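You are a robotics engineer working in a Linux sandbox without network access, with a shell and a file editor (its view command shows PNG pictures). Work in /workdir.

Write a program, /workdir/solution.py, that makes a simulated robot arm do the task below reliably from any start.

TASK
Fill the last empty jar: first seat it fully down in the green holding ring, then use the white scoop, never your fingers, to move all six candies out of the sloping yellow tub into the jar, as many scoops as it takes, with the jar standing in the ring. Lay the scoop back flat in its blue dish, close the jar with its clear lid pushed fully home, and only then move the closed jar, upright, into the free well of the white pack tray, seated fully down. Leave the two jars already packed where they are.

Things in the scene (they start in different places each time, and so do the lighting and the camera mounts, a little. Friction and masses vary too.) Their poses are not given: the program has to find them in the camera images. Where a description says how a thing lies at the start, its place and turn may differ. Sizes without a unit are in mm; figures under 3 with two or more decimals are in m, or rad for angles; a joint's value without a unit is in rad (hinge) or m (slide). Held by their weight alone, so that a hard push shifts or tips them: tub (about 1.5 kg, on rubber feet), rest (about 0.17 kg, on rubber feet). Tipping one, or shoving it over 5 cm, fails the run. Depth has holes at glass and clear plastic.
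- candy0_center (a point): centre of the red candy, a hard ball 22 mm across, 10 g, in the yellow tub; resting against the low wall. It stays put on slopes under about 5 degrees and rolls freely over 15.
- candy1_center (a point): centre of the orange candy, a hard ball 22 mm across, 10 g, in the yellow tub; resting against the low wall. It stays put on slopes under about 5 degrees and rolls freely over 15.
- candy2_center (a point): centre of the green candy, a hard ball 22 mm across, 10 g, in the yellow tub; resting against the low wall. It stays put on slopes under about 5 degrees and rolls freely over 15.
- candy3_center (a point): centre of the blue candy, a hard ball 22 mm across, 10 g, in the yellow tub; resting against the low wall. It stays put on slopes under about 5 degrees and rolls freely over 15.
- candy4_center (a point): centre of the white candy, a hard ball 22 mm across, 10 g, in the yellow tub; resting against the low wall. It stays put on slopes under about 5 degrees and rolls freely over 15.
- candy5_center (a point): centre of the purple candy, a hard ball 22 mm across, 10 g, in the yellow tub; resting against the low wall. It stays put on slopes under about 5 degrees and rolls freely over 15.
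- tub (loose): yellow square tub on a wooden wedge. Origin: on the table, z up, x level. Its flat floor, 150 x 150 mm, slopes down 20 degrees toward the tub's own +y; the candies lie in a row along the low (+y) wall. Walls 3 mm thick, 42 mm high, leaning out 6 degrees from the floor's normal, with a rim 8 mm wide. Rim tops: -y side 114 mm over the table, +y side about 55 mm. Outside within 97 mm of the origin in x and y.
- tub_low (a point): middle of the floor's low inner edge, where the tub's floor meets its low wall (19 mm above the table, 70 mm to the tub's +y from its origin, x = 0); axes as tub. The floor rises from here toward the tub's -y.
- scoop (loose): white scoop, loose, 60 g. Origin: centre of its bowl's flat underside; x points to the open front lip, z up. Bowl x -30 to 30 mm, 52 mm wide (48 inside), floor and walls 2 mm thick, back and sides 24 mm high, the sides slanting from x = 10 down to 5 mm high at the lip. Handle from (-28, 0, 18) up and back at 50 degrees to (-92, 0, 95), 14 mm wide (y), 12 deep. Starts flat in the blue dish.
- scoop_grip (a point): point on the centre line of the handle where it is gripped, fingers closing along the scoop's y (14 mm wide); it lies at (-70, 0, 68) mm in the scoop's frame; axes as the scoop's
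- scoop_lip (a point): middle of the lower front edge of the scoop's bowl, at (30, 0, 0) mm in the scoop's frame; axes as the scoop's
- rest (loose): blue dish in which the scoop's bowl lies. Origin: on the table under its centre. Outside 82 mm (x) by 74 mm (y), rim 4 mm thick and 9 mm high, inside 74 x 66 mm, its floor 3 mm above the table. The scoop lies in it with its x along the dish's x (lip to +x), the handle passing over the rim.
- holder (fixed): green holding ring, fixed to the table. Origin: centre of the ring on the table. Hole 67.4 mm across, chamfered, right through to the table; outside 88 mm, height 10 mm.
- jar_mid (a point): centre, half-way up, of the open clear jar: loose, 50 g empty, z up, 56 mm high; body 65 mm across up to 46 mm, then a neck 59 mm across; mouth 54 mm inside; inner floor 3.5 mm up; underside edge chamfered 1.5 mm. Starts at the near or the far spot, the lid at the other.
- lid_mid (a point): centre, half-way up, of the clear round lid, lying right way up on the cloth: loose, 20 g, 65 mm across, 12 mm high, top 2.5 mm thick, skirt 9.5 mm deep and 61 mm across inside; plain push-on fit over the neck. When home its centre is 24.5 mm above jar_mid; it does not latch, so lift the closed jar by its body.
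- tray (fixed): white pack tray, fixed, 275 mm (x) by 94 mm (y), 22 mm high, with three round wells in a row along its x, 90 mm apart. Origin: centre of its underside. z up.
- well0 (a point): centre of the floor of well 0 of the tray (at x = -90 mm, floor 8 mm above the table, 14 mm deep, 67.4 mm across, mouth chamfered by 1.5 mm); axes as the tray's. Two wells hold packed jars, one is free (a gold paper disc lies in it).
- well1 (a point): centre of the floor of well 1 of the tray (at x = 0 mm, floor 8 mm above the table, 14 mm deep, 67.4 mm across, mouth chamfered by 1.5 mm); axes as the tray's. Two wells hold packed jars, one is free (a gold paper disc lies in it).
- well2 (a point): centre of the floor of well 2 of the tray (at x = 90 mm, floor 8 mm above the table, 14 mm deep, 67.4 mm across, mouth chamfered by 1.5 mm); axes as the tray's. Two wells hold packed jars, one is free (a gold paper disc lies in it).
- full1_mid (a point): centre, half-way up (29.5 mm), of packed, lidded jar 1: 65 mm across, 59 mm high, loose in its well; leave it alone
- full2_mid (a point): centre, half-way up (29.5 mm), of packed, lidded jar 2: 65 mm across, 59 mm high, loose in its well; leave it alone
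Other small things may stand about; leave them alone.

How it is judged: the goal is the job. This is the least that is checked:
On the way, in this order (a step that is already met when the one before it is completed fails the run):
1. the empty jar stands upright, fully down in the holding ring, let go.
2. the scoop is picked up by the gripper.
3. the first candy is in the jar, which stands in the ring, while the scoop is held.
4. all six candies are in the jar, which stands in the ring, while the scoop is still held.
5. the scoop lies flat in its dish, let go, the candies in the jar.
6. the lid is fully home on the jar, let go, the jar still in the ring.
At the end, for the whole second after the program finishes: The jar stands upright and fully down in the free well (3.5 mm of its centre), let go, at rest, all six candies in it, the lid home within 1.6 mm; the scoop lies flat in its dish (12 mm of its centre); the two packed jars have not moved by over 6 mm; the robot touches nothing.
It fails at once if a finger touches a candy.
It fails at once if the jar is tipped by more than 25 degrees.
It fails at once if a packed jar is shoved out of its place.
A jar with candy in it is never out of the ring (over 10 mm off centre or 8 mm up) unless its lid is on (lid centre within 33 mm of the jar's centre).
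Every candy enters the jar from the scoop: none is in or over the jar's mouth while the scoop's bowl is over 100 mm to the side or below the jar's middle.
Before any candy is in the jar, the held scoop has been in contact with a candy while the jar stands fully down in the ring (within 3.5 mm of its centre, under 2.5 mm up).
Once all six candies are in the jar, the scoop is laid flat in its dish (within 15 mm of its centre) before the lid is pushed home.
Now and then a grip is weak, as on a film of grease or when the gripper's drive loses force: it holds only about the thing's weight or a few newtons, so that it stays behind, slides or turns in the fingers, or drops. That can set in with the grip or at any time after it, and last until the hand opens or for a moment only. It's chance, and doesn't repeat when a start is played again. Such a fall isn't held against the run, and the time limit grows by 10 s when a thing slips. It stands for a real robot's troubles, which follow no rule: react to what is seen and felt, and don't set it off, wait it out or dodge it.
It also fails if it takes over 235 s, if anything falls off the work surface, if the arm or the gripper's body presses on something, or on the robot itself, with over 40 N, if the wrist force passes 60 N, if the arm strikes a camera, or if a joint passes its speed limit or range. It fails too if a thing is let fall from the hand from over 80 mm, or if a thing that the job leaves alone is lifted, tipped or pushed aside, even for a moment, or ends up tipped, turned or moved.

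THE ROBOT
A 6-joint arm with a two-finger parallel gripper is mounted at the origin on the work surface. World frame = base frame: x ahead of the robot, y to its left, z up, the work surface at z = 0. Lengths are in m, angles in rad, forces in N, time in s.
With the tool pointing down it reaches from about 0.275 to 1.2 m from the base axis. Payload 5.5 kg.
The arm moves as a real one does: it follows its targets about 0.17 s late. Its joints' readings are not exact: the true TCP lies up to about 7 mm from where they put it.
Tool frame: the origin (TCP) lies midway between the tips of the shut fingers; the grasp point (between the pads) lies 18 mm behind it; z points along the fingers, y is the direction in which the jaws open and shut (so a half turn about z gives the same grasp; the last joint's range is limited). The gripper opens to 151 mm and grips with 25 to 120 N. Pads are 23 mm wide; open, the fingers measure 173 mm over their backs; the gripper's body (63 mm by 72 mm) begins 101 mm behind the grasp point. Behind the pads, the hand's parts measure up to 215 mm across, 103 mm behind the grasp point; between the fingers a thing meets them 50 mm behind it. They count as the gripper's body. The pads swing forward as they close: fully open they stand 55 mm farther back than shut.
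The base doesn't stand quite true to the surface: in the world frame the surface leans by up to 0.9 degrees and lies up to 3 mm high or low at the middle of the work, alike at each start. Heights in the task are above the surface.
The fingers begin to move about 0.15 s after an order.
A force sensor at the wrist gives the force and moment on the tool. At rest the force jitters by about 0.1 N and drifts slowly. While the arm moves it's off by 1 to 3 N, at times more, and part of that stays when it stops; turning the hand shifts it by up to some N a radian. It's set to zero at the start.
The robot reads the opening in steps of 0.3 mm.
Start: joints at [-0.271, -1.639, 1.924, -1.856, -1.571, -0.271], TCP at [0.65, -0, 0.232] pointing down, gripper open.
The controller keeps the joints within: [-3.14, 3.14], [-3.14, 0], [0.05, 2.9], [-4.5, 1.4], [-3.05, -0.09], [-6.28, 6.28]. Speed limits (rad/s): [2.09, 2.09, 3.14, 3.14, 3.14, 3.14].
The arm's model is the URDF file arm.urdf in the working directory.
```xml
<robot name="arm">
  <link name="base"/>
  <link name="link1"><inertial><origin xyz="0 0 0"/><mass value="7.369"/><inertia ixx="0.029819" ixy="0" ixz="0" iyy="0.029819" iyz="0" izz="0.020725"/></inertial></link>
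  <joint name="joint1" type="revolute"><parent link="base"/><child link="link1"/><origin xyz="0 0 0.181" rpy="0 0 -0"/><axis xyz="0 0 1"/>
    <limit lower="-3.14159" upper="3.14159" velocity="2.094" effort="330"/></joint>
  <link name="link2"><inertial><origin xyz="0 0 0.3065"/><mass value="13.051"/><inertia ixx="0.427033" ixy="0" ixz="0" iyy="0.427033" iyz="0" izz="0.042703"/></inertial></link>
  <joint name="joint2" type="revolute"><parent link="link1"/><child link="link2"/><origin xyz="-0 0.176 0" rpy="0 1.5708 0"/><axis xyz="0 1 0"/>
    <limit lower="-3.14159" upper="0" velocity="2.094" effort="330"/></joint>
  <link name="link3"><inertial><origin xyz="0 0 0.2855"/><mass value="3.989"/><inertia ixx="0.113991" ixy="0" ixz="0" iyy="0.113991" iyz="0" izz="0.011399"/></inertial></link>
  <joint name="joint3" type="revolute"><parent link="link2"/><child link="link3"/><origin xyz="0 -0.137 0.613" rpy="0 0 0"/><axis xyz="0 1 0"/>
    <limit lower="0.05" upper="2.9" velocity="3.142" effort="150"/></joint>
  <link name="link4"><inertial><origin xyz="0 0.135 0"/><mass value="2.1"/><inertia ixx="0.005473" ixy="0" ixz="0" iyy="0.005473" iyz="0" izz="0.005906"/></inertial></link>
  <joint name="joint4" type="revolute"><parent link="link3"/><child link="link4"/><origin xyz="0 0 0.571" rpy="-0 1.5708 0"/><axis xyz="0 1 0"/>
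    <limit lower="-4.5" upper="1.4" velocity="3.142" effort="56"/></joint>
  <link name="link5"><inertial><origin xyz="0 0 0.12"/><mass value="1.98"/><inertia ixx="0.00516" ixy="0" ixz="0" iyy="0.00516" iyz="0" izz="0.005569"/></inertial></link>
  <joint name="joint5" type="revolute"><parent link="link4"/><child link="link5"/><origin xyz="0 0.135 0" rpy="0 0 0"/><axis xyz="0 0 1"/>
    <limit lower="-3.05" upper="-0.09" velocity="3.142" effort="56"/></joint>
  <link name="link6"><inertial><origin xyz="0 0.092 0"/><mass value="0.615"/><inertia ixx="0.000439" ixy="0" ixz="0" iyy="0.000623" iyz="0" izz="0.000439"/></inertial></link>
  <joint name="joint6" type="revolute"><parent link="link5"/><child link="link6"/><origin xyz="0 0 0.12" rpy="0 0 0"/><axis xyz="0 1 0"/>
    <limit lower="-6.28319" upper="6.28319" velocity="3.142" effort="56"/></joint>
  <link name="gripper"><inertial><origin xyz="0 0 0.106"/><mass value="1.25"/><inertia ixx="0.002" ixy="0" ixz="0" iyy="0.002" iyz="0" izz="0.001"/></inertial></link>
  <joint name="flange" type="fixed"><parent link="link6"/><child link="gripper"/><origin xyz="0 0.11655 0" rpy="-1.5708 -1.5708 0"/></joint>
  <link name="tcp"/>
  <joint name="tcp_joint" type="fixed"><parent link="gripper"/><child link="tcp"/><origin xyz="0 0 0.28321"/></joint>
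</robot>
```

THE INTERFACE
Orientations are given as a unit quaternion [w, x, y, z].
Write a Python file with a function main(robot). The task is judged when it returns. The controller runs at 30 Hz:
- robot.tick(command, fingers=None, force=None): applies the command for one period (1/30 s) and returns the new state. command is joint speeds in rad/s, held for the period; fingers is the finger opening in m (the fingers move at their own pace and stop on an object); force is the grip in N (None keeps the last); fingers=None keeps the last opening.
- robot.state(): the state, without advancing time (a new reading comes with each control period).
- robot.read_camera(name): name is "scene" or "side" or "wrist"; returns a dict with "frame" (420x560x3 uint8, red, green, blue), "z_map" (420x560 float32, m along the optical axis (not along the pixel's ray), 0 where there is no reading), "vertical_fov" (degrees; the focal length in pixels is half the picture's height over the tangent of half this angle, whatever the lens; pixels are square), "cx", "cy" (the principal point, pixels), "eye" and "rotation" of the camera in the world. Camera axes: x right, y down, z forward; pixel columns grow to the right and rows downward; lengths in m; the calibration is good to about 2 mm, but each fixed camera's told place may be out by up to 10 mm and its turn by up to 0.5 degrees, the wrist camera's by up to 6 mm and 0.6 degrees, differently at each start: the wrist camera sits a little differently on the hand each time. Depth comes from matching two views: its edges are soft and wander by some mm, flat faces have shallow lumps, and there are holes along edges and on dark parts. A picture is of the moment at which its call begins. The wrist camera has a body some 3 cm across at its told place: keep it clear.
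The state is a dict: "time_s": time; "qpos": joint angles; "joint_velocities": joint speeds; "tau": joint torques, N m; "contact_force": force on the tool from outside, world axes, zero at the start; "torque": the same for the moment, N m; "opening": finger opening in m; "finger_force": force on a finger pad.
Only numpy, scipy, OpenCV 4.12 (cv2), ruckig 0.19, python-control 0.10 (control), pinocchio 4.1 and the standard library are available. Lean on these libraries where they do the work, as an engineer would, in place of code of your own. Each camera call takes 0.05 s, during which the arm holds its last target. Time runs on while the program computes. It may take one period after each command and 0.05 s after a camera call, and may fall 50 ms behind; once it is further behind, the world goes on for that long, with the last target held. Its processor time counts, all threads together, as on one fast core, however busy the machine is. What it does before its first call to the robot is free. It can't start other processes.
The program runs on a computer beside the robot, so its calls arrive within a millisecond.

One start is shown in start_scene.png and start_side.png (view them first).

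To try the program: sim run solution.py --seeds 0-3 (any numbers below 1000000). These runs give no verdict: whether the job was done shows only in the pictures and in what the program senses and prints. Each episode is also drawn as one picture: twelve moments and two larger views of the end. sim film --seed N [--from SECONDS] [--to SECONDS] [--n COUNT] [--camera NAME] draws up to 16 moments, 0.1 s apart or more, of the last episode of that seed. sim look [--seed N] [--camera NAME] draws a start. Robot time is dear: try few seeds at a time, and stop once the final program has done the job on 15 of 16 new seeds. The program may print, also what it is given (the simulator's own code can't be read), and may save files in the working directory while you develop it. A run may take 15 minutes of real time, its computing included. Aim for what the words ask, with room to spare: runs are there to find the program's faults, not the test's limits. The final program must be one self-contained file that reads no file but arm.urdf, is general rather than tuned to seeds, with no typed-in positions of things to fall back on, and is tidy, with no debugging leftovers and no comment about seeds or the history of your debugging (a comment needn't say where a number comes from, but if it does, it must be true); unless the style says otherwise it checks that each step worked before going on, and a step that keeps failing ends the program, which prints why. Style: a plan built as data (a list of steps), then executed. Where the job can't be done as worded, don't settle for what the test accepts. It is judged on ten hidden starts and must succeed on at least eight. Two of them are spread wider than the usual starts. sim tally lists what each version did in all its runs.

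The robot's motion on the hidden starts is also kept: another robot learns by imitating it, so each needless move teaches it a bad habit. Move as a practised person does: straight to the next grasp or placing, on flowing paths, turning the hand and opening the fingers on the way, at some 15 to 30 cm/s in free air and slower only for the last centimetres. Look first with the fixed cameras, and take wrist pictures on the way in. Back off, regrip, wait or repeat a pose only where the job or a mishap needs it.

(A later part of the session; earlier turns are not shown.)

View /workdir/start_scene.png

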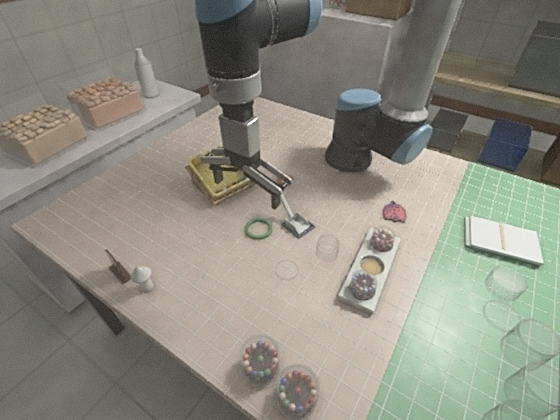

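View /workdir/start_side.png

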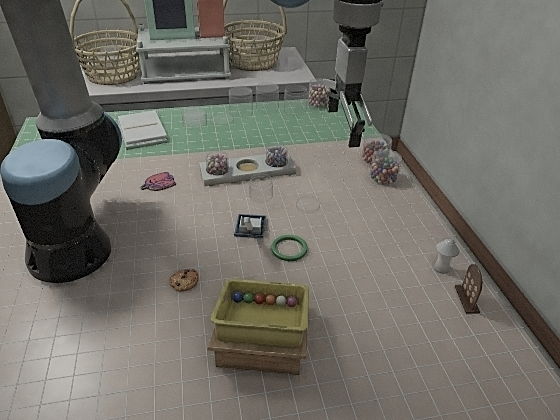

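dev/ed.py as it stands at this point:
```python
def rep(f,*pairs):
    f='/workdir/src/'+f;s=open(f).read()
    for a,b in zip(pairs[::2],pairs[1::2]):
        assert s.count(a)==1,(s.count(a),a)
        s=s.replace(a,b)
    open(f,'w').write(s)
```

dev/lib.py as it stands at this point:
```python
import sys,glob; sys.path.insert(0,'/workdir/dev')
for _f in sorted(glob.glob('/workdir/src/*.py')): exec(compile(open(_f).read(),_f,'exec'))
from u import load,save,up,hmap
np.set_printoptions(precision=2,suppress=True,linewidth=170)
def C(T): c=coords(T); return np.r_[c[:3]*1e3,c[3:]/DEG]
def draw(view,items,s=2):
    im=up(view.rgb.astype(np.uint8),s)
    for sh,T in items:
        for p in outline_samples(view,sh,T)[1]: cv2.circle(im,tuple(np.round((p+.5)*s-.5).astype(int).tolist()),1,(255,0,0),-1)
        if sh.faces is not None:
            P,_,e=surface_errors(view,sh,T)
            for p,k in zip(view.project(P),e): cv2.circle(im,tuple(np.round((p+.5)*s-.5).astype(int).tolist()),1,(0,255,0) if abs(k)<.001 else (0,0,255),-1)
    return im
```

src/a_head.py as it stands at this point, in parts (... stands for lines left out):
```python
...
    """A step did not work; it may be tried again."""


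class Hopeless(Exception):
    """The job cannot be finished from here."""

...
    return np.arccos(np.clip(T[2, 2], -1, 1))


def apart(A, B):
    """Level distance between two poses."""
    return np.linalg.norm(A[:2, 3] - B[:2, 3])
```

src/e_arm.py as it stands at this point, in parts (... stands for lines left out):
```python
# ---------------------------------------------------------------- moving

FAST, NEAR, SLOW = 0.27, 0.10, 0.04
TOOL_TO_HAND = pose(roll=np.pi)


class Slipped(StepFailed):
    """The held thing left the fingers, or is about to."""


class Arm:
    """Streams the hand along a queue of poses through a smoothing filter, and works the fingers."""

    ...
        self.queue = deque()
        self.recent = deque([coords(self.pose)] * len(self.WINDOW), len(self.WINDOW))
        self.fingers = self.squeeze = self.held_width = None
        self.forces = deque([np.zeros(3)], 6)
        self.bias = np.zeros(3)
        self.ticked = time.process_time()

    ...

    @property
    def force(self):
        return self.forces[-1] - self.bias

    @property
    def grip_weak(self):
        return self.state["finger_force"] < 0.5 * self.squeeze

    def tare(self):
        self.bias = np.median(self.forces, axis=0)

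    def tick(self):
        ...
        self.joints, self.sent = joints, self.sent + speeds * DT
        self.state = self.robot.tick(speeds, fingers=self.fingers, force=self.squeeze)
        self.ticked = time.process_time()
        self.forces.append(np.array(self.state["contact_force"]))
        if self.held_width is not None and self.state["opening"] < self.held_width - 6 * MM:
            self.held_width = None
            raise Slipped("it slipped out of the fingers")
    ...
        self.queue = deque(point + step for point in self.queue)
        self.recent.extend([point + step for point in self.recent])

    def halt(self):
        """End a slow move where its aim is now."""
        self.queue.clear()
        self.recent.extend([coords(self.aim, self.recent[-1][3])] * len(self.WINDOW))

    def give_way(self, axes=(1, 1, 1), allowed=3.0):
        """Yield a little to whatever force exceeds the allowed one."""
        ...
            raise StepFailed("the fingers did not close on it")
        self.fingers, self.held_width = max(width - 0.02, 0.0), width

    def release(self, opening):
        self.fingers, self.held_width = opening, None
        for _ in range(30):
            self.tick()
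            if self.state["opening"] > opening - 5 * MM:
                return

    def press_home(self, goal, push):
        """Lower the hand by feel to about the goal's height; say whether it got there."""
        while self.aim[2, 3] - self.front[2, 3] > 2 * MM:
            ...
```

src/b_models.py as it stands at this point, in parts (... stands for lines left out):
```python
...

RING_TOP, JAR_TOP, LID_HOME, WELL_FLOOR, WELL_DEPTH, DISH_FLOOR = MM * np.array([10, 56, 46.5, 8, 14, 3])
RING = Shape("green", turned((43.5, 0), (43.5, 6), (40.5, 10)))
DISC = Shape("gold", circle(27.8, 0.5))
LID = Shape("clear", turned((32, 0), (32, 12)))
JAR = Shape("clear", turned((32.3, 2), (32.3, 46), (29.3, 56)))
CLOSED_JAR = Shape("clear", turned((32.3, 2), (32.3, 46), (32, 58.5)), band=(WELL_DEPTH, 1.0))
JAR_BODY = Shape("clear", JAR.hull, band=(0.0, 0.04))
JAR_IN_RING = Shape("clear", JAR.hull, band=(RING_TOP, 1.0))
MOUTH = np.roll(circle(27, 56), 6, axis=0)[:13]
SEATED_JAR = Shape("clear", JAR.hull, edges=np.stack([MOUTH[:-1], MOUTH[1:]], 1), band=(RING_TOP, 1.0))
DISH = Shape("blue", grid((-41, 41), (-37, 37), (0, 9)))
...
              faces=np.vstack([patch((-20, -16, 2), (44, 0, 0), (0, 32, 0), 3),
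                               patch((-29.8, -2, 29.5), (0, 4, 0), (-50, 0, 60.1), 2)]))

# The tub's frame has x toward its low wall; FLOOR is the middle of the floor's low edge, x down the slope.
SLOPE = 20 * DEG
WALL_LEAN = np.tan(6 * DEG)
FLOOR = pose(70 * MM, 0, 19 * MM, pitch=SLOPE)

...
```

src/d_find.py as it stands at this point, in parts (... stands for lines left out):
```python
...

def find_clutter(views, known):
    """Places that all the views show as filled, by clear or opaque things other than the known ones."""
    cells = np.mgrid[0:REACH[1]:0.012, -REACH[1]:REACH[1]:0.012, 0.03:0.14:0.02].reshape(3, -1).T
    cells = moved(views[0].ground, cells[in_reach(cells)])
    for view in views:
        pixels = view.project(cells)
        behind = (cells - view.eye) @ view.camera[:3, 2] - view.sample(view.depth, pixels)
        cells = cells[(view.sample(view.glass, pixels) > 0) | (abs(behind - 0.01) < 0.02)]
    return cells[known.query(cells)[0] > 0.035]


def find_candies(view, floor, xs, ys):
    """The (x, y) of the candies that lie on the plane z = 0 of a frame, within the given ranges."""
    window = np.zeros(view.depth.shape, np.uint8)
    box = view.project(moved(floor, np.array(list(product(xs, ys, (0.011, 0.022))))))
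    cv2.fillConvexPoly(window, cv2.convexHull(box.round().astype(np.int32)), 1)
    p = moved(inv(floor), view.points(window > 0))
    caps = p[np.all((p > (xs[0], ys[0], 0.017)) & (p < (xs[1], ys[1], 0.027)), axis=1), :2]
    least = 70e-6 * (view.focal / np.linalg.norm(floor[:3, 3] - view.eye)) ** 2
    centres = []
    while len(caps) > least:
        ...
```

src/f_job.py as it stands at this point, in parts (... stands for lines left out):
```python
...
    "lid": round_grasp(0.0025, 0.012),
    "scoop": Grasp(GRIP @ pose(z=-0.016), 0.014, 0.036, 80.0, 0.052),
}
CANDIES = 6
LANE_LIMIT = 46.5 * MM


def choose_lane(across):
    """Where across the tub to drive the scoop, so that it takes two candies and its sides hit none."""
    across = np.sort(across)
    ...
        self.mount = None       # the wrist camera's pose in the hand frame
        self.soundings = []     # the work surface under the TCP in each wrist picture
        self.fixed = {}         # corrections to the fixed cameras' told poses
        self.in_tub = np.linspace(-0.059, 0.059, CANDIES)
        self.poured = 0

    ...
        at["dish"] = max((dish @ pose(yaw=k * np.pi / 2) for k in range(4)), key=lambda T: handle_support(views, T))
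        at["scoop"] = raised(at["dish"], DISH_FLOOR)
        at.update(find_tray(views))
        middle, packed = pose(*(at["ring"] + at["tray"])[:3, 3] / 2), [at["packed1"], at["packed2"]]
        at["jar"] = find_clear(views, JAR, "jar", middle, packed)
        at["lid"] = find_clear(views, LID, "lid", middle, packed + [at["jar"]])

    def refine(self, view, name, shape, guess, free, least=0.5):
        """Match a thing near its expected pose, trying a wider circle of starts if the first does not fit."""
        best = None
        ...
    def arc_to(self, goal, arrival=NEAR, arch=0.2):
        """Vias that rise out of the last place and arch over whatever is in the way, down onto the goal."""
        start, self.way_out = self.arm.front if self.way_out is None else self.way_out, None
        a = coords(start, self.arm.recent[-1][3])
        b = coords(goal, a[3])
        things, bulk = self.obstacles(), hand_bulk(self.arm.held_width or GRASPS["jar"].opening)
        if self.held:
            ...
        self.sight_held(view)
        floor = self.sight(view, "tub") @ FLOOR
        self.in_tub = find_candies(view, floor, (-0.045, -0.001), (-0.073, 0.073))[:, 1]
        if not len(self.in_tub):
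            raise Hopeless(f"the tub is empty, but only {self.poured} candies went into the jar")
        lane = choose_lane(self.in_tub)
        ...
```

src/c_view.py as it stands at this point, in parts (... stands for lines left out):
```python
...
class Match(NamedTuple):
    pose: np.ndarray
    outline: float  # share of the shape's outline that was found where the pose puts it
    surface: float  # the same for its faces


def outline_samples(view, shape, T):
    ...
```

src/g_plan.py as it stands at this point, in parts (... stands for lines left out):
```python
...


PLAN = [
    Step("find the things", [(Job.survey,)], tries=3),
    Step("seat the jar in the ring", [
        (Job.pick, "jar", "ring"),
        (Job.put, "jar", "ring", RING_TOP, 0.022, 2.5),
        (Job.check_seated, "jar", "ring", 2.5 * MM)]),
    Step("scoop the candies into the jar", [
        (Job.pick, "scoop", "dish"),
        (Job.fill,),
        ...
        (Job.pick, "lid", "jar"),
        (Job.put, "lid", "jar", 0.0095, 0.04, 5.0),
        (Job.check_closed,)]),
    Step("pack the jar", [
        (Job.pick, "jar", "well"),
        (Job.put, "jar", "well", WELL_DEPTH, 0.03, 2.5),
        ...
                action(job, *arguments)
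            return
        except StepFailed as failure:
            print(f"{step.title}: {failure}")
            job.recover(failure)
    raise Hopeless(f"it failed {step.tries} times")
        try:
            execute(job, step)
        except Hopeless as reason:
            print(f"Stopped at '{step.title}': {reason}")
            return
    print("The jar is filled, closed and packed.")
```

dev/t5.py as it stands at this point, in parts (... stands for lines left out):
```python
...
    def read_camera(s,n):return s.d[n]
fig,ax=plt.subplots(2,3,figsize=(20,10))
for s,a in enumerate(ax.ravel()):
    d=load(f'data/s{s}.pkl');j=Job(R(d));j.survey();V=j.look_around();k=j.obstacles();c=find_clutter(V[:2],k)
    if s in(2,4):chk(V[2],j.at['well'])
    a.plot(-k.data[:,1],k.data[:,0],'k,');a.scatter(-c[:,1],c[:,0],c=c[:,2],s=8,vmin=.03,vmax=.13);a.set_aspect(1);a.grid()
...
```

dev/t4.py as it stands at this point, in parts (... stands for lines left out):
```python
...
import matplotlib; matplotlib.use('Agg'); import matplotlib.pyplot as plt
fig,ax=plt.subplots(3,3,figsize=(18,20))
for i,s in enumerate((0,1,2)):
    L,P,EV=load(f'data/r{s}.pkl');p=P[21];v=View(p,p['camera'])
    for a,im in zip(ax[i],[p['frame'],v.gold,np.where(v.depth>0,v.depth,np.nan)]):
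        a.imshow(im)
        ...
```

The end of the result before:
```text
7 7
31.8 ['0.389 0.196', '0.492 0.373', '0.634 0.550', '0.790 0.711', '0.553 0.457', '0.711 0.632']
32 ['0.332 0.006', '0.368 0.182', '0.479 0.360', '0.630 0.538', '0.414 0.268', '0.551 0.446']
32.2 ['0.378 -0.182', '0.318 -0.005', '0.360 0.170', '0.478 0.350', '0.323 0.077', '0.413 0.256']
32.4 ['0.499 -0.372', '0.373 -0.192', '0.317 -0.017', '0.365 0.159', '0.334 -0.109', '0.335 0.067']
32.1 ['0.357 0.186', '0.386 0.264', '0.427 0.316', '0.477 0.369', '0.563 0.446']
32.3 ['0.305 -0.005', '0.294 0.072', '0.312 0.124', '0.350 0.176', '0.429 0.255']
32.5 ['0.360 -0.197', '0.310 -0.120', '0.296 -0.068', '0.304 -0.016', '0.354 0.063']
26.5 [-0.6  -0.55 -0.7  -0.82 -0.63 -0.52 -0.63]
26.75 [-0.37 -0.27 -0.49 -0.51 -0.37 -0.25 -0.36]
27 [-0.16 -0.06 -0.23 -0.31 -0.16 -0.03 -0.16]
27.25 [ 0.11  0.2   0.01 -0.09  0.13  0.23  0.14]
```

```bash
cd /workdir/dev; python3 - <<'E'
from ed import rep
rep('a_head.py','''class Hopeless(''','''class Slipped(StepFailed):
    """The held thing has moved in the fingers or left them, or is about to."""


class Hopeless(''','''def apart(''','''def turn_size(T):
    return np.linalg.norm(pin.log3(T[:3, :3].copy()))


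def apart(''')
rep('b_models.py',"circle(27.8, 0.5)","circle(27.5, 0.5)","turned((32, 0), (32, 12))","turned((32.35, 0), (32.35, 10.3), (30.6, 12))",
"turned((32.3, 2), (32.3, 46), (29.3, 56))","turned((32.4, 1.7), (32.4, 46), (29.4, 56))",
"turned((32.3, 2), (32.3, 46), (32, 58.5))","turned((32.4, 1.7), (32.35, 56.8), (30.6, 58.5))","circle(27, 56)","circle(27.15, 56)",
'''

# The tub's frame''','''
SCOOP_SKIN = KDTree(both_sides(
    patch((-30, 0, 2), (60, 0, 0), (0, 25, 0), 2), patch((-29, 0, 0), (0, 25, 0), (0, 0, 24), 2),
    patch((-30, 25, 0), (48, 0, 0), (0, 0, 24), 2), patch((-32.6, 6, 14.1), (-64, 0, 77), (9.2, 0, 7.7), 2),
    patch((-23.4, 0, 21.9), (-64, 0, 77), (0, 6, 0), 2), patch((-32.6, 0, 14.1), (-64, 0, 77), (0, 6, 0), 2))[:, :3])

# The tub's frame''')
rep('d_find.py','''    cells = np.mgrid[0:REACH[1]:0.012, -REACH[1]:REACH[1]:0.012, 0.03:0.14:0.02].reshape(3, -1).T
    cells = moved(views[0].ground, cells[in_reach(cells)])
    for view in views:
        pixels = view.project(cells)
        behind = (cells - view.eye) @ view.camera[:3, 2] - view.sample(view.depth, pixels)
        cells = cells[(view.sample(view.glass, pixels) > 0) | (abs(behind - 0.01) < 0.02)]
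    return cells[known.query(cells)[0] > 0.035]
''','''    cells = np.mgrid[0:REACH[1]:0.012, -REACH[1]:REACH[1]:0.012, 0.01:0.02].reshape(3, -1).T
    cells, layers = moved(views[0].ground, cells[in_reach(cells)]), []
    for _ in range(6):
        cells = cells + (0, 0, 0.02)
        for view in views:
            pixels = view.project(cells)
            behind = (cells - view.eye) @ view.camera[:3, 2] - view.sample(view.depth, pixels)
            cells = cells[(view.sample(view.glass, pixels) > 0) | (abs(behind - 0.01) < 0.02)]
        cells = cells[known.query(cells)[0] > 0.05]
        layers.append(cells)
    return np.vstack(layers)


def find_scoop(view, hand, known):
    """The scoop, lying any way up: its skin is fitted to the white points that nothing else explains."""
    white = (view.blue > np.median(view.blue) + 0.05) & (view.blue < 0.06) & (abs(view.yellow) < 0.16)
    white = cv2.morphologyEx(np.uint8(white & (view.white > 0.5 * np.median(view.white))), cv2.MORPH_OPEN,
                             np.ones((4, 4)))
    points = view.points(white > 0, 2)
    points = points[(moved(inv(view.ground), points)[:, 2] > 1.5 * MM) & (moved(inv(hand), points)[:, 2] < -0.02)]
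    points = points[(known.query(points)[0] > 0.02) & (np.linalg.norm(points[:, :2] - view.eye[:2], axis=1) < 0.25)]
    if len(points) < 60:
        raise StepFailed("the scoop is not to be seen")
    core = points[KDTree(points).query_ball_point(points, 0.03, return_length=True).argmax()]
    points = points[np.linalg.norm(points - core, axis=1) < 0.14]
    points = points[::1 + len(points) // 150]
    options = []
    for yaw, pitch, roll in product(range(0, 360, 45), (-45, 20), range(0, 360, 90)):
        T = pose(*points.mean(0), yaw * DEG, pitch * DEG, roll * DEG) @ pose(*-SCOOP_SKIN.data.mean(0))
        for _ in range(20):
            distance, index = SCOOP_SKIN.query(moved(inv(T), points))
            keep = distance <= np.quantile(distance, 0.9)
            seen, skin = points[keep], SCOOP_SKIN.data[index[keep]]
            T[:3, :3] = Rotation.align_vectors(seen - seen.mean(0), skin - skin.mean(0))[0].as_matrix()
            T[:3, 3] = seen.mean(0) - T[:3, :3] @ skin.mean(0)
        options.append((np.minimum(distance, 0.008).mean(), T))
    misfit, T = min(options, key=lambda option: option[0])
    if misfit > 0.004:
        raise StepFailed("the scoop is not to be seen")
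    return T
''')
s=open('/workdir/src/e_arm.py').read()
a=s.index('class Slipped');b=s.index('class Arm');s=s[:a]+s[b:]
s=s[:s.index('    def press_home')]+'''    def press_home(self, goal, push, base=None, sense=0):
        """Lower the hand by feel until it pushes; say whether that was at the goal's height.

        If the thing catches early, the wrist moment shows on which side of its base (a point in the hand frame)
        it touches. It is then slid toward that side (sense 1) or away from it (-1); sense 0 just stops there.
        """
        while self.aim[2, 3] - self.front[2, 3] > 2 * MM:
            self.tick()
        self.tare()
        start, wary = self.front[2, 3], 0
        for _ in range(120):
            left, load = self.aim[2, 3] - goal[2, 3], self.force[2]
            if left < -2.5 * MM or (load > push and (left < 1.8 * MM or not sense)):
                return left < 1.8 * MM
            wary = 8 if load > 2.5 else wary - 1
            speed = np.clip(8 * (left - 0.5 * MM), 0.004, 0.03 if sense and start - self.aim[2, 3] > 7 * MM else 0.012)
            if wary > 0:
                speed = 0.003 * np.clip(1 - load / 9, -3, 1)
            self.nudge(-goal[:3, 2] * speed * DT if sense else (0, 0, -speed * DT))
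            if load > 5 and sense:
                moment = self.moment - np.cross(goal[:3, :3] @ (base - SENSOR), self.force)
                self.nudge(sense * unit(np.array([-moment[1], moment[0], 0])) * 0.003 * DT)
            self.give_way(axes=(1, 1, 0), allowed=8.0)
            self.tick()
        return False


'''
open('/workdir/src/e_arm.py','w').write(s)
rep('e_arm.py',"TOOL_TO_HAND = pose(roll=np.pi)\n","TOOL_TO_HAND = pose(roll=np.pi)\nSENSOR = np.array([0, 0, 0.4])  # the point in the hand frame about which the wrist moment is given\nBUMP = 32.0                     # a force in N that no planned contact reaches\n",
'''        self.forces = deque([np.zeros(3)], 6)
        self.bias = np.zeros(3)''','''        self.wrenches = deque([np.zeros(6)], 6)
        self.bias = np.zeros(6)''',
'''        return self.forces[-1] - self.bias
''','''        return (self.wrenches[-1] - self.bias)[:3]

    @property
    def moment(self):
        return (self.wrenches[-1] - self.bias)[3:]
''',"np.median(self.forces","np.median(self.wrenches",
'''        self.forces.append(np.array(self.state["contact_force"]))
        if self.held_width is not None and self.state["opening"] < self.held_width - 6 * MM:''','''        before = np.linalg.norm(self.force)
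        self.wrenches.append(np.r_[self.state["contact_force"], self.state["torque"]])
        if np.linalg.norm(self.force) > BUMP >= before:
            self.halt(pose(*unit(self.force) * 2 * MM) @ self.pose)
            raise StepFailed("the hand bumped into something")
        if self.held_width is not None and self.state["opening"] < self.held_width - 10 * MM:''',
'''    def halt(self):
        """End a slow move where its aim is now."""
        self.queue.clear()
        self.recent.extend([coords(self.aim, self.recent[-1][3])] * len(self.WINDOW))
''','''    def halt(self, T):
        self.queue.clear()
        self.recent.extend([coords(T, self.recent[-1][3])] * len(self.WINDOW))

    def stop(self):
        """Break off a move: a slow one at once, a fast one smoothly."""
        self.queue.clear()
        if np.linalg.norm((self.aim - self.pose)[:3, 3]) < 0.01:
            self.halt(self.aim)
        self.settle(2 * MM)
''','''        self.fingers, self.held_width = opening, None
        for _ in range(30):
            self.tick()
            if self.state["opening"] > opening - 5 * MM:
                return
''','''        self.fingers, self.held_width = opening, None
        for _ in range(45):
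            if abs(self.state["opening"] - opening) < 5 * MM:
                return
            self.tick()
        raise StepFailed("the fingers do not open")
''',"def release(","def open(")
s=open('/workdir/src/f_job.py').read()
s=s[:s.index('    def refine(')]+'''    def refine(self, view, shape, starts, free, enough):
        """The best match from several starts; the search ends at the first that scores enough."""
        best = None
        for start in starts:
            self.arm.keep_moving()
            fit = match(view, shape, start, free, 0.012)
            best = fit if best is None or fit.score > best.score else best
            if best.score > enough:
                break
        return best

    def locate(self, view, name, shape, free, least, height=0.0):
        """Update the pose of a thing that stands upright, about where it is expected."""
        fit = self.refine(view, shape, around(view.standing(self.at[name], height)), free, least + 0.1)
        if fit.score < least:
            raise StepFailed(f"the {name} is not where it was expected")
        self.at[name] = fit.pose
        return fit.pose

    def sight(self, view, name):
        """Update the pose of the jar, the lid or the scoop, which a mishap may have left askew."""
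        shape, guess = self.shapes[name], self.at[name]
        if name == "lid" and apart(guess, self.at["jar"]) < 0.015:
            fit = self.refine(view, CLOSED_JAR, [view.standing(guess)], (X, Y), 0.8)
            fit = fit._replace(pose=fit.pose @ pose(z=LID_HOME))
        else:
            floor = max(height * (apart(guess, self.at[place]) < 0.02)
                        for place, height in (("dish", DISH_FLOOR), ("well", WELL_FLOOR)))
            flat = view.standing(guess, floor)
            fit = self.refine(view, shape, around(flat), (X, Y, YAW) if name == "scoop" else (X, Y), 0.75)
            if fit.score < 0.75:
                starts = around(guess) + [raised(fit.pose, height) for height in (0, 0.01, 0.022)]
                askew = self.refine(view, shape, starts, ANY_WAY if name == "scoop" else ANY_WAY[:5], 0.85)
                fit = askew if askew.score > fit.score + 0.1 else fit
        if fit.score < (0.45 if name == "scoop" else 0.6):
            raise StepFailed(f"the {name} is not where it was expected")
        self.at[name] = fit.pose

    def sight_held(self, view):
        """Update the held thing's pose in the hand, searching widely if it has slid or turned."""
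        hand, name = self.hand_in(view), self.held
        if name == "scoop":
            shape, free, enough, pitches = SCOOP, ANY_WAY, 0.62, range(-12, 73, 12)
        else:
            shape, free, enough, pitches = LID if name == "lid" else JAR_BODY, (X,), 0.72, (0, -15, 15)
        fit = self.refine(view, shape, [hand @ self.in_hand], free, enough)
        if fit.score < enough:
            slide, pad = (-unit(HANDLE[-1] - HANDLE[0]) if name == "scoop" else np.array([0, 0, -1])), pose(z=0.016)
            starts = [hand @ pad @ pose(pitch=pitch * DEG) @ inv(pad) @ self.in_hand @ pose(*slide * length)
                      for length in (0, 0.012, 0.024) for pitch in pitches]
            wide = self.refine(view, replace(self.shapes[name], band=Shape.band), starts, (X, Z, PITCH), 0.8)
            fit = wide if wide.score > fit.score + 0.1 else fit
        if fit.score < 0.6 and self.shapes[name] is CLOSED_JAR:
            lid = self.refine(view, LID, [hand @ self.in_hand @ pose(z=LID_HOME)], (X, Z), 0.7)
            if lid.score > 0.7:
                self.held, self.in_hand, self.shapes["jar"] = "lid", inv(hand) @ lid.pose, JAR
                self.at["lid"] = self.spare
                raise Slipped("the lid came away without the jar")
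        if fit.score < (0.35 if name == "scoop" else 0.55):
            raise Slipped(f"the {name} is not to be made out in the fingers")
        self.in_hand = inv(hand) @ fit.pose

    # ---- free moves

    def obstacles(self, *ignored):
        return KDTree(np.vstack([self.clutter] + [moved(T, BULK[name]) for name, T in self.at.items()
                                                  if name in BULK and name not in (self.held, *ignored)]))

    def roomy_yaw(self, hand, wanted, *ignored):
        """The hand pose turned as close to the wanted yaw as leaves the open fingers room."""
        things, bulk = self.obstacles(*ignored), hand_bulk(GRASPS["jar"].opening)
        bulk = np.vstack([bulk, bulk + (0, 0, 0.03)])
        options = []
        for turn in sorted(np.arange(-90, 91, 15) * DEG, key=abs):
            T = facing(hand, wanted + turn)
            room = things.query(moved(T, bulk), distance_upper_bound=0.018)[0].min()
            if np.isinf(room):
                return T
            options.append((room - abs(turn) * MM, T))
        return max(options, key=lambda option: option[0])[1]

    def arc_to(self, goal, arrival=NEAR, arch=0.12):
        """Vias that rise out of the last place and arch over whatever is in the way, down onto the goal."""
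        start, self.way_out = self.arm.front if self.way_out is None else self.way_out, None
        a = coords(start, self.arm.recent[-1][YAW])
        b = coords(goal, a[YAW])
        things, bulk = self.obstacles(), hand_bulk(self.arm.held_width or GRASPS["jar"].opening)
        if self.held:
            bulk = np.vstack([bulk, moved(self.in_hand, BULK[self.held])])
        else:
            bulk = np.vstack([bulk, hand_bulk(GRASPS["scoop"].opening)])

        def room(points):
            swept = np.array([moved(pose(*p), bulk) for p in points])
            return things.query(swept, distance_upper_bound=0.02)[0].min(1).clip(0, 0.02)

        needed = np.interp(np.arange(21), (0, 7, 13, 20), np.insert(room([a, b]), 1, (0.02, 0.02))) - 3 * MM
        options = []
        for extra in np.arange(0, 0.17, 0.02):
            controls = np.array([a, a, b, b])
            controls[1:3, Z] = np.maximum((a[Z], b[Z]), (a[Z] + b[Z]) / 2 + arch * apart(start, goal) + extra)
            points = BPoly(controls[:, None], (0, 1))(np.linspace(0, 1, 21))
            lack = max(np.max(needed - room(points)), 0)
            options.append((lack + 0.02 * extra, points))
            self.arm.keep_moving()
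            if not lack:
                break
        points = min(options, key=lambda option: option[0])[1]
        run = np.r_[0, np.cumsum(np.linalg.norm(np.diff(points[:, :3], axis=0), axis=1))]
        speeds = np.sqrt(np.minimum(0.15 ** 2 + 2.0 * run, arrival ** 2 + 1.4 * (run[-1] - run))).clip(0, FAST)
        return [(pose(*p), speed) for p, speed in zip(points, speeds)]

    def approach(self, hover, each=None):
        """Travel to a pose from above, and take a wrist picture while still coming down to it."""
        self.arm.follow(*self.arc_to(raised(hover, 0.022)), (hover, NEAR), leave=1, each=each)
        return self.look()

    def withdraw(self):
        self.arm.follow((raised(self.way_out, 0.04), 0.15))
        self.arm.settle()

    # ---- picking and placing

    def hand_on(self, name):
        """The hand pose for gripping a thing as it lies."""
        T, grasp = self.at[name], GRASPS[name]
        hand = fallen_scoop_grasp(T) if name == "scoop" and tilt(T) > 32 * DEG else T @ grasp.hand
        tips = np.vstack([hand_bulk(grasp.width - 2 * MM), hand_bulk(grasp.opening)])
        return raised(hand, max(2 * MM - moved(inv(self.soundings[-1]) @ hand, tips)[:, 2].min(), 0))

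    def pick(self, name, place):
        """Take hold of a thing, the hand turned half-way to what suits the place that it goes to."""
        if self.held == name:
            return
        arm, grasp, start = self.arm, GRASPS[name], self.arm.front
        clear = 0.0 if self.way_out is None else np.linalg.norm((self.way_out - start)[:3, 3])

        def shape_fingers():
            if np.linalg.norm((arm.aim - start)[:3, 3]) >= clear:
                arm.fingers = grasp.opening

        if name != "scoop":
            self.at[name] = facing(self.at[name], heading(start))
        offset = coords(inv(start) @ self.hand_on(name))
        between_fingers = np.all(abs(offset) < (0.02, 0.006, 0.04, 8 * DEG, 60 * DEG, 8 * DEG))
        vias = []
        if not between_fingers:
            if name != "scoop":
                wanted = heading(start) + wrap(heading(self.seat(place)) - heading(start)) / 2
                hand = self.roomy_yaw(self.hand_on(name), wanted, name)
                self.at[name] = facing(self.at[name], heading(hand))
            view = self.approach(self.hand_on(name) @ pose(z=grasp.depth + 0.012), shape_fingers)
            if tilt(self.at[name]) < 32 * DEG:
                self.sight(view, name)
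            vias = [(self.hand_on(name) @ pose(z=grasp.depth), NEAR)]
        arm.open(grasp.opening)
        goal = self.hand_on(name)
        askew = tilt(self.at[name]) > 5 * DEG
        arm.follow(*vias, (goal, 0.015 if askew else NEAR if grasp.depth > 0.02 else SLOW),
                   each=arm.give_way if askew else None)
        arm.settle(3 * MM)
        arm.grasp(grasp.width, grasp.squeeze)
        self.held, self.in_hand = name, inv(arm.front) @ self.at[name]
        self.rise_first(0.02)

    def rise_first(self, height):
        """Make the next move begin by rising; from inside the tub, by drawing the scoop back and up."""
        self.way_out = raised(self.arm.front, height)
        if (lip := self.lip_in_tub()) is not None:
            self.way_out = self.lip_at(self.at["tub"] @ FLOOR, -0.045, lip[Y], 0.055, 4 * DEG)

    def near_start(self):
        return apart(self.arm.aim @ self.in_hand, self.at[self.held]) < 0.012

    def mind_grip(self):
        """Break off when the grip goes weak, unless a jar or lid is well on its way: that is best carried on."""
        if self.arm.grip_weak and (self.held == "scoop" or self.near_start()):
            raise Slipped(f"the grip on the {self.held} is weak")

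    def seat(self, place):
        """The pose in which a thing rests in a place, turned as suits the hand."""
        now, hand = heading(self.arm.front), GRASPS["jar"].hand
        if place == "dish":
            return self.at["dish"] @ pose(z=DISH_FLOOR)
        if place == "well":
            along = wrap(2 * heading(self.at["tray"])) / 2
            return facing(self.at["well"], np.clip(now, along - 20 * DEG, along + 20 * DEG))
        if place == "ring":
            wanted = now + wrap(heading(self.at["scoop"]) - now) / 2
            return self.roomy_yaw(self.at["ring"] @ hand, wanted, "jar", "ring") @ inv(hand)
        roomy = self.roomy_yaw(self.at["jar"] @ hand, heading(self.seat("well")), "jar", "lid", "ring")
        return roomy @ inv(hand) @ pose(z=LID_HOME)

    def put(self, name, place):
        """Carry the held thing to a place, lower it in by sight and feel, let go, and look at it."""
        arm, fit, seat = self.arm, FITS[place], self.seat(place)
        view = self.approach(raised(seat @ inv(self.in_hand), fit.look_from), self.mind_grip)
        self.sight_held(view)
        self.at[place] = facing(self.at[place], heading(seat))
        relative = inv(self.at[place]) @ seat
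        seat = self.locate(view, place, *fit.landmark) @ relative
        goal = seat @ inv(self.in_hand)
        arm.follow(*[(seat @ pose(z=fit.depth + gap) @ inv(self.in_hand), speed)
                     for gap, speed in ((0.009, NEAR), (0.003, SLOW))])
        if not arm.press_home(goal, fit.push, self.in_hand[:3, 3], fit.sense):
            raise StepFailed(f"the {name} does not go home")
        self.let_go()
        self.sight(self.look(), name)

    def let_go(self):
        grasp = GRASPS[self.held]
        self.at[self.held], self.held = self.arm.pose @ self.in_hand, None
        self.arm.open(grasp.opening)
        self.rise_first(grasp.depth + 3 * MM)

    def is_seated(self, name, place):
        offset = inv(self.seat(place)) @ self.at[name]
        return (self.held is None and np.hypot(*offset[:2, 3]) < FITS[place].play and abs(offset[2, 3]) < 3 * MM
                and tilt(offset) < 3 * DEG)

    def join_lid(self):
        """From here on the jar and its lid are one thing."""
        self.shapes["jar"] = CLOSED_JAR
        self.at.pop("lid", None)

    # ---- scooping

    def lip_at(self, frame, ahead, across, up, pitch):
        """The hand pose that puts the scoop's lip at a place in a frame, nose down by pitch."""
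        return frame @ pose(ahead, across, up, pitch=pitch) @ inv(self.in_hand @ LIP)

    def lip_in_tub(self):
        """The coords of the held scoop's lip over the tub's floor, or None if it is not at work there."""
        if self.held != "scoop":
            return None
        lip = coords(inv(self.at["tub"] @ FLOOR) @ self.arm.front @ self.in_hand @ LIP)
        inside = -0.09 < lip[X] < 0.01 and abs(lip[Y]) < 0.055 and lip[Z] < 0.05
        return lip if inside and max(abs(lip[[3, 5]])) < 12 * DEG else None

    def scoop_askew(self):
        shift = self.in_hand @ GRASPS["scoop"].hand
        return turn_size(shift) > 9 * DEG or np.linalg.norm(shift[:3, 3]) > 0.01

    def fill(self):
        for _ in range(CANDIES + 2):
            if self.poured >= CANDIES:
                return
            self.scoop_up()
            self.pour()
        raise Hopeless("the scoop keeps coming up empty")

    def scoop_up(self):
        """Drive the scoop down the tub's floor under the candies, and tip it back up the low wall."""
        arm, floor = self.arm, self.at["tub"] @ FLOOR
        if not self.scoop_askew():
            lane = np.clip(choose_lane(self.in_tub), -0.042, 0.042) if len(self.in_tub) else 0.0
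            arm.follow(*self.arc_to(self.lip_at(floor, -0.058, lane, 0.062, 4 * DEG)),
                       (self.lip_at(floor, -0.052, lane, 0.04, 4 * DEG), NEAR), leave=2, each=self.mind_grip)
            view = self.look()
            self.sight_held(view)
        if self.scoop_askew():
            raise Slipped("the scoop sits askew in the fingers")
        floor = self.locate(view, "tub", TUB, ANY_WAY, 0.45) @ FLOOR
        self.in_tub = find_candies(view, floor, (-0.045, -0.001), (-0.073, 0.073))[:, Y]
        if len(self.in_tub) + self.poured < CANDIES and not len(self.in_tub):
            raise Hopeless(f"the tub is empty, but only {self.poured} candies went into the jar")
        lane = choose_lane(self.in_tub)

        def feel():
            self.mind_grip()
            arm.give_way()

        arm.follow((self.lip_at(floor, -0.047, lane, 0.024, 4 * DEG), NEAR),
                   (self.lip_at(floor, -0.038, lane, 0.005, 4 * DEG), NEAR),
                   (self.lip_at(floor, -0.027, lane, 0.0004, 3 * DEG), SLOW), each=self.mind_grip)
        arm.tare()
        climb = [(self.lip_at(floor, up * MM * WALL_LEAN - 0.0012, lane, up * MM, pitch * DEG), 0.06)
                 for up, pitch in ((4, 0), (13, -7), (23, -14), (33, -21), (43, -27), (54, -31))]
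        arm.follow((self.lip_at(floor, -0.005, lane, 0.0004, 3 * DEG), SLOW),
                   (self.lip_at(floor, -0.001, lane, 0.0004, 3 * DEG), 0.02), *climb, leave=1, each=feel)
        self.in_tub = self.in_tub[abs(self.in_tub - lane) > 0.025]
        self.way_out = self.lip_at(floor, 0.004, lane, 0.082, -33 * DEG)

    def pour(self):
        """Carry the scoop to the jar's mouth, count the candies in it, tip them in and see that they went."""
        arm = self.arm
        self.at["jar"] = facing(self.at["jar"], heading(self.at["tub"]))
        arm.follow(*self.arc_to(self.lip_at(self.at["jar"], -0.022, 0, 0.09, -10 * DEG), 0.08, 0.05), leave=1)
        view = self.look()
        self.sight_held(view)
        load = self.count_load(view)
        if not load:
            return
        jar = self.locate(view, "jar", JAR_IN_RING, (X, Y), 0.35)
        self.poured += load
        arm.follow(*[(self.lip_at(jar, -0.014, 0, JAR_TOP + up * MM, pitch * DEG), speed) for up, pitch, speed in (
            (22, -5, 0.07), (12, 1, 0.06), (5, 7, 0.05), (3.5, 13, SLOW), (3, 19, SLOW))], leave=1)
        for pitch in (26, 38):
            arm.follow((self.lip_at(jar, -0.014, 0, JAR_TOP + 3 * MM, pitch * DEG), SLOW), each=arm.give_way)
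            arm.settle(2 * MM)
            arm.wait(0.1)
            view = self.look()
            if not self.count_load(view):
                break
        else:
            raise Hopeless("candies stick in the scoop")
        if count_spilt(view, jar, self.obstacles()):
            raise Hopeless("a candy has fallen on the table, where the scoop cannot get under it")
        self.rise_first(0.012)

    def count_load(self, view):
        floor = self.hand_in(view) @ self.in_hand @ pose(z=0.002)
        return len(find_candies(view, floor, (-0.025, 0.036), (-0.0205, 0.0205)))

    # ---- mishaps

    def recover(self, name, failure):
        """Get back to a state from which the step can start again: the thing held well, or lying in a known place."""
        arm = self.arm
        just_lifted = self.held and isinstance(failure, Slipped) and self.near_start()
        arm.stop()
        if self.held and arm.held_width is None:
            self.at[name], self.held = self.at[name] if just_lifted else arm.pose @ self.in_hand, None
        if not self.held:
            arm.open(GRASPS[name].opening)
        elif self.held != name:
            self.at["jar"] = find_clear(self.look_around()[:2], JAR, "jar", self.at["jar"], self.packed())
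            self.put("lid", "jar")
            if not self.is_seated("lid", "jar"):
                raise Hopeless("the lid came off and did not go back on")
            self.join_lid()
        elif just_lifted and not (name == "scoop" and self.scoop_askew()):
            self.set_down(self.at[name], 0.0)
        elif name == "scoop":
            self.sight_held(self.look())
            if arm.grip_weak or self.scoop_askew():
                self.lay_scoop_down()
        elif isinstance(failure, Slipped):
            self.rise_first(0.03)
            self.set_down(facing(self.spare, heading(arm.front)), 0.03)
        if self.held:
            self.rise_first(0.02)
        else:
            self.seek(name)

    def set_down(self, spot, doubt):
        """Lower the held thing, which may hang up to doubt lower than thought, until it touches; let go."""
        arm, goal = self.arm, spot @ inv(self.in_hand)
        if doubt:
            arm.follow(*self.arc_to(raised(goal, doubt + 0.01)), (raised(goal, doubt), SLOW))
        else:
            arm.follow((raised(goal, min(arm.front[2, 3] - goal[2, 3], 0.02)), SLOW), each=arm.give_way)
        arm.press_home(raised(goal, 2 * MM), 3.0)
        self.let_go()

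    def lay_scoop_down(self):
        """Set the scoop's lip down, in the tub if it is there or else in the dish, lay it flat and let go."""
        arm, lip = self.arm, self.lip_in_tub()
        if lip is not None:
            rest = self.at["tub"] @ FLOOR @ pose(np.clip(lip[X], -0.035, -0.002), np.clip(lip[Y], -LANE_LIMIT, LANE_LIMIT))
        else:
            rest = self.seat("dish") @ LIP
            hang = max(coords(arm.front @ self.in_hand)[4], 0) if arm.grip_weak else 0
            self.rise_first(0.03)
            view = self.approach(self.lip_at(rest, 0, 0, 0.04, hang))
            self.sight_held(view)
        pitches = np.linspace(coords(inv(rest) @ arm.front @ self.in_hand)[4], 0, 8)
        path = [self.lip_at(rest, 0, 0, 0.0005 + 0.062 * max(-np.sin(pitch), 0), pitch) for pitch in pitches]
        arm.follow((raised(path[0], 0.003), 0.06), *[(T, SLOW) for T in path], each=arm.give_way)
        arm.settle(MM)
        self.let_go()

    def packed(self):
        return [self.at["packed1"], self.at["packed2"]]

    def seek(self, name):
        """Find a thing again: where it was left or, from higher up, wherever it has fallen."""
        arm = self.arm
        self.rise_first(GRASPS[name].depth + 3 * MM)
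        try:
            return self.sight(self.look(), name)
        except StepFailed:
            above = pose(*self.at[name][:2, 3], 0.21, heading(arm.front)) @ pose(-0.08)
            arm.follow(*self.arc_to(above))
            arm.settle(2 * MM)
        if name == "scoop":
            view = self.look()
            self.at[name] = find_scoop(view, self.hand_in(view), self.obstacles("scoop", "dish", "tub", "ring", "lid"))
        else:
            taken = self.packed() + [self.at[other] for other in ("jar", "lid") if other != name and other in self.at]
            self.at[name] = find_clear(self.look_around(), self.shapes[name], name, self.at[name], taken)


'''
open('/workdir/src/f_job.py','w').write(s)
rep('f_job.py','''CANDIES = 6
''','''

class Fit(NamedTuple):
    """How a thing goes into a place."""
    landmark: tuple   # arguments of Job.locate that find the place
    look_from: float  # height over the seat on the way down to which it is sighted
    depth: float      # height over the seat at which thing and place first meet
    push: float       # force that counts as home
    sense: int        # see Arm.press_home
    play: float       # how far off centre a seated thing may seem


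FITS = {
    "ring": Fit((RING, (X, Y), 0.4), 0.022, RING_TOP, 2.5, -1, 2.5 * MM),
    "dish": Fit((DISH, (X, Y, YAW), 0.35), 0.03, 0.002, 1.5, 0, 8 * MM),
    "jar": Fit((SEATED_JAR, (X, Y), 0.3), 0.04, JAR_TOP - LID_HOME, 5.0, 1, 2 * MM),
    "well": Fit((DISC, (X, Y), 0.27, WELL_FLOOR), 0.03, WELL_DEPTH, 2.5, -1, 2.8 * MM),
}
CANDIES = 6
''','''def choose_lane(''','''def around(T):
    """A pose, and six more in a circle round it."""
    return [T] + [pose(*offset) @ T for offset in circle(18, 0, 6)]


def fallen_scoop_grasp(scoop):
    """A hand pose on the handle that is steep enough both now and once the scoop is turned flat again."""
    up, R = np.array([0.0, 0, 1]), scoop[:3, :3]
    sides = R[:, 1], np.cross(R[:, 1], R @ unit(HANDLE[-1] - HANDLE[0]))
    y = min(sides, key=lambda side: abs(side[2]))
    x = unit(np.cross(y, (1 if y is sides[1] else 2) * up + R[:, 2]))
    if x @ (R[:, 0] + 2 * R[:, 2] * (y is sides[1])) < 0:
        x, y = -x, -y
    hand = scoop @ GRIP
    hand[:3, :3] = np.c_[x, y, np.cross(x, y)]
    if max(tilt(hand), tilt(inv(scoop) @ hand)) > 65 * DEG:
        raise Hopeless("the scoop has fallen so that the hand cannot turn it over")
    return hand @ pose(z=-0.012)


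def choose_lane(''',
'''        self.in_tub = np''','''        self.clutter = np.empty((0, 3))
        self.spare = None       # a free spot for setting things down
        self.in_tub = np''',
'''        middle, packed = pose(*(at["ring"] + at["tray"])[:3, 3] / 2), [at["packed1"], at["packed2"]]
        at["jar"] = find_clear(views, JAR, "jar", middle, packed)
        at["lid"] = find_clear(views, LID, "lid", middle, packed + [at["jar"]])
''','''        middle = pose(*(at["ring"] + at["tray"])[:3, 3] / 2)
        at["jar"] = self.spare = find_clear(views, JAR, "jar", middle, self.packed())
        at["lid"] = find_clear(views, LID, "lid", middle, self.packed() + [at["jar"]])
        self.clutter = find_clutter(views[:2], self.obstacles())
''',"self.arm.recent[-1][YAW]","self.arm.recent[-1][3]","coords(goal, a[YAW])","coords(goal, a[3])",
"if len(self.in_tub) + self.poured < CANDIES and not len(self.in_tub):","if not len(self.in_tub):")
rep('c_view.py','''    surface: float  # the same for its faces
''','''    surface: float  # the same for its faces, or again for the outline if it has none

    @property
    def score(self):
        return (self.outline + self.surface) / 2
''')
s=open('/workdir/src/d_find.py').read().rstrip()+'''


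def count_spilt(view, jar, known):
    """Candies on the table round the jar: bumps of a candy's height with bare table on most sides."""
    table = view.standing(jar)
    count = 0
    for x, y in find_candies(view, table, (-0.13, 0.13), (-0.13, 0.13), known):
        pixels = view.project(moved(table @ pose(x, y), circle(18, 11, 16)))
        rim = view.eye + view.rays(pixels) * view.sample(view.depth, pixels)[:, None]
        count += np.mean(moved(inv(table), rim)[:, 2] < 0.006) > 0.6
    return count


'''
open('/workdir/src/d_find.py','w').write(s)
rep('d_find.py',"def find_candies(view, floor, xs, ys):","def find_candies(view, floor, xs, ys, known=None):",
"0.027)), axis=1), :2]\n","""0.027)), axis=1)]
    caps = caps[:, :2] if known is None else caps[known.query(moved(floor, caps))[0] > 0.011, :2]
""")
E
cat > ../src/g_plan.py <<'E'
# ---------------------------------------------------------------- the plan

class Step(NamedTuple):
    title: str
    thing: str | None  # what the step handles
    place: str | None  # where that must be seated when the step is over
    actions: list      # (method of Job, arguments...), run in order; each raises if it did not work
    tries: int = 5


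PLAN = [
    Step("find the things", None, None, [(Job.survey,)], tries=3),
    Step("seat the jar in the ring", "jar", "ring", [(Job.pick, "jar", "ring"), (Job.put, "jar", "ring")]),
    Step("scoop the candies into the jar", "scoop", None, [(Job.pick, "scoop", "dish"), (Job.fill,)], tries=8),
    Step("lay the scoop in its dish", "scoop", "dish", [(Job.pick, "scoop", "dish"), (Job.put, "scoop", "dish")]),
    Step("close the jar", "lid", "jar", [(Job.pick, "lid", "jar"), (Job.put, "lid", "jar")]),
    Step("pack the jar", "jar", "well", [(Job.join_lid,), (Job.pick, "jar", "well"), (Job.put, "jar", "well")]),
    Step("withdraw", None, None, [(Job.withdraw,)], tries=1),
]


def execute(job, step):
    failure = None
    for _ in range(step.tries):
        try:
            if failure and step.thing:
                job.recover(step.thing, failure)
                if step.place and job.is_seated(step.thing, step.place):
                    return
            for action, *arguments in step.actions:
                action(job, *arguments)
            if step.place and not job.is_seated(step.thing, step.place):
                raise StepFailed(f"the {step.thing} is not seated")
            return
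        except StepFailed as error:
            failure = error
            print(f"{step.title}: {failure}")
    raise Hopeless(f"no success in {step.tries} tries; the last time, {failure}")


def main(robot):
    job = Job(robot)
    for step in PLAN:
        try:
            execute(job, step)
        except Hopeless as reason:
            print(f"Stopped at '{step.title}': {reason}")
            return
    print("The jar is filled, closed and packed.")
E
cd ..; cat > dev/t7.py <<'E'
from lib import *
class R:
    def __init__(s,d):s.d=d
    def state(s):return s.d['state']
    def read_camera(s,n):return s.d[n]
for s in range(5):
    j=Job(R(load(f'data/s{s}.pkl')));t0=time.process_time();j.survey();print(s,len(j.clutter),time.process_time()-t0)
    L,P,EV=load(f'data/r{s}.pkl')
    for i in 2,6:
        v=View(P[i],P[i]['camera']);t0=time.process_time()
        try:print('  ',C(find_scoop(v,j.hand_in(v),j.obstacles("scoop", "dish", "tub", "ring", "lid"))),C(j.at['scoop']),time.process_time()-t0)
        except StepFailed as e:print(e)
    j.at['jar']=j.at['ring'];j.held='scoop'
    for i in 9,12,15:
        q=[l for l in L if round(l['time_s'],2)<=P[i]['t']][-1]['qpos'];v=View(P[i],j.arm.hand_at(q)@j.mount);t0=time.process_time();print('   spilt',count_spilt(v,j.at['jar'],j.obstacles()),round(time.process_time()-t0,3))
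E
python3 dev/t7.py 2>&1
```

```text
0 1132 1.778061606
   [ 555.51 -107.62   21.84  119.83  -43.94  -13.37] [ 558.86 -148.73    6.4    88.41   -0.04   -0.57] 1.5406834419999997
   [ 561.67 -142.93    4.97   89.87   -3.2    -0.45] [ 558.86 -148.73    6.4    88.41   -0.04   -0.57] 1.9777954849999997
   spilt 0 0.028
   spilt 0 0.043
   spilt 0 0.038
1 1027 1.7558963140000001
   [ 529.32  -20.18   36.87 -116.56  -84.45  120.25] [498.17 -16.45   3.57  90.76  -0.09  -0.85] 1.589687993
   [502.88  -8.86   4.89  90.84  -3.46  -1.28] [498.17 -16.45   3.57  90.76  -0.09  -0.85] 1.9274307620000002
   spilt 0 0.032
   spilt 0 0.04
   spilt 0 0.035
2 1098 1.7378766740000007
the scoop is not to be seen
   [442.43 -34.29   2.99  85.11  -0.73   0.52] [439.41 -41.23   3.05  84.47  -0.04  -0.52] 1.1644997230000005
   spilt 0 0.019
   spilt 0 0.024
   spilt 0 0.026
3 1007 1.1558948779999998
   [575.38  29.77   5.45  77.41  -2.86   3.47] [575.19  22.99   5.34  79.44  -0.2   -0.39] 1.1716878110000017
   [577.14  36.6    5.93  82.41   1.6   -0.09] [575.19  22.99   5.34  79.44  -0.2   -0.39] 1.2200172170000023
   spilt 1 0.019
   spilt 0 0.027
   spilt 0 0.023
4 1072 1.0248848069999994
the scoop is not to be seen
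   [503.27 -10.05   4.67  88.28  -3.18  -1.17] [501.3  -14.91   4.39  86.5   -0.24  -0.71] 1.1998024670000014
   spilt 0 0.02
   spilt 0 0.026
   spilt 0 0.023
```

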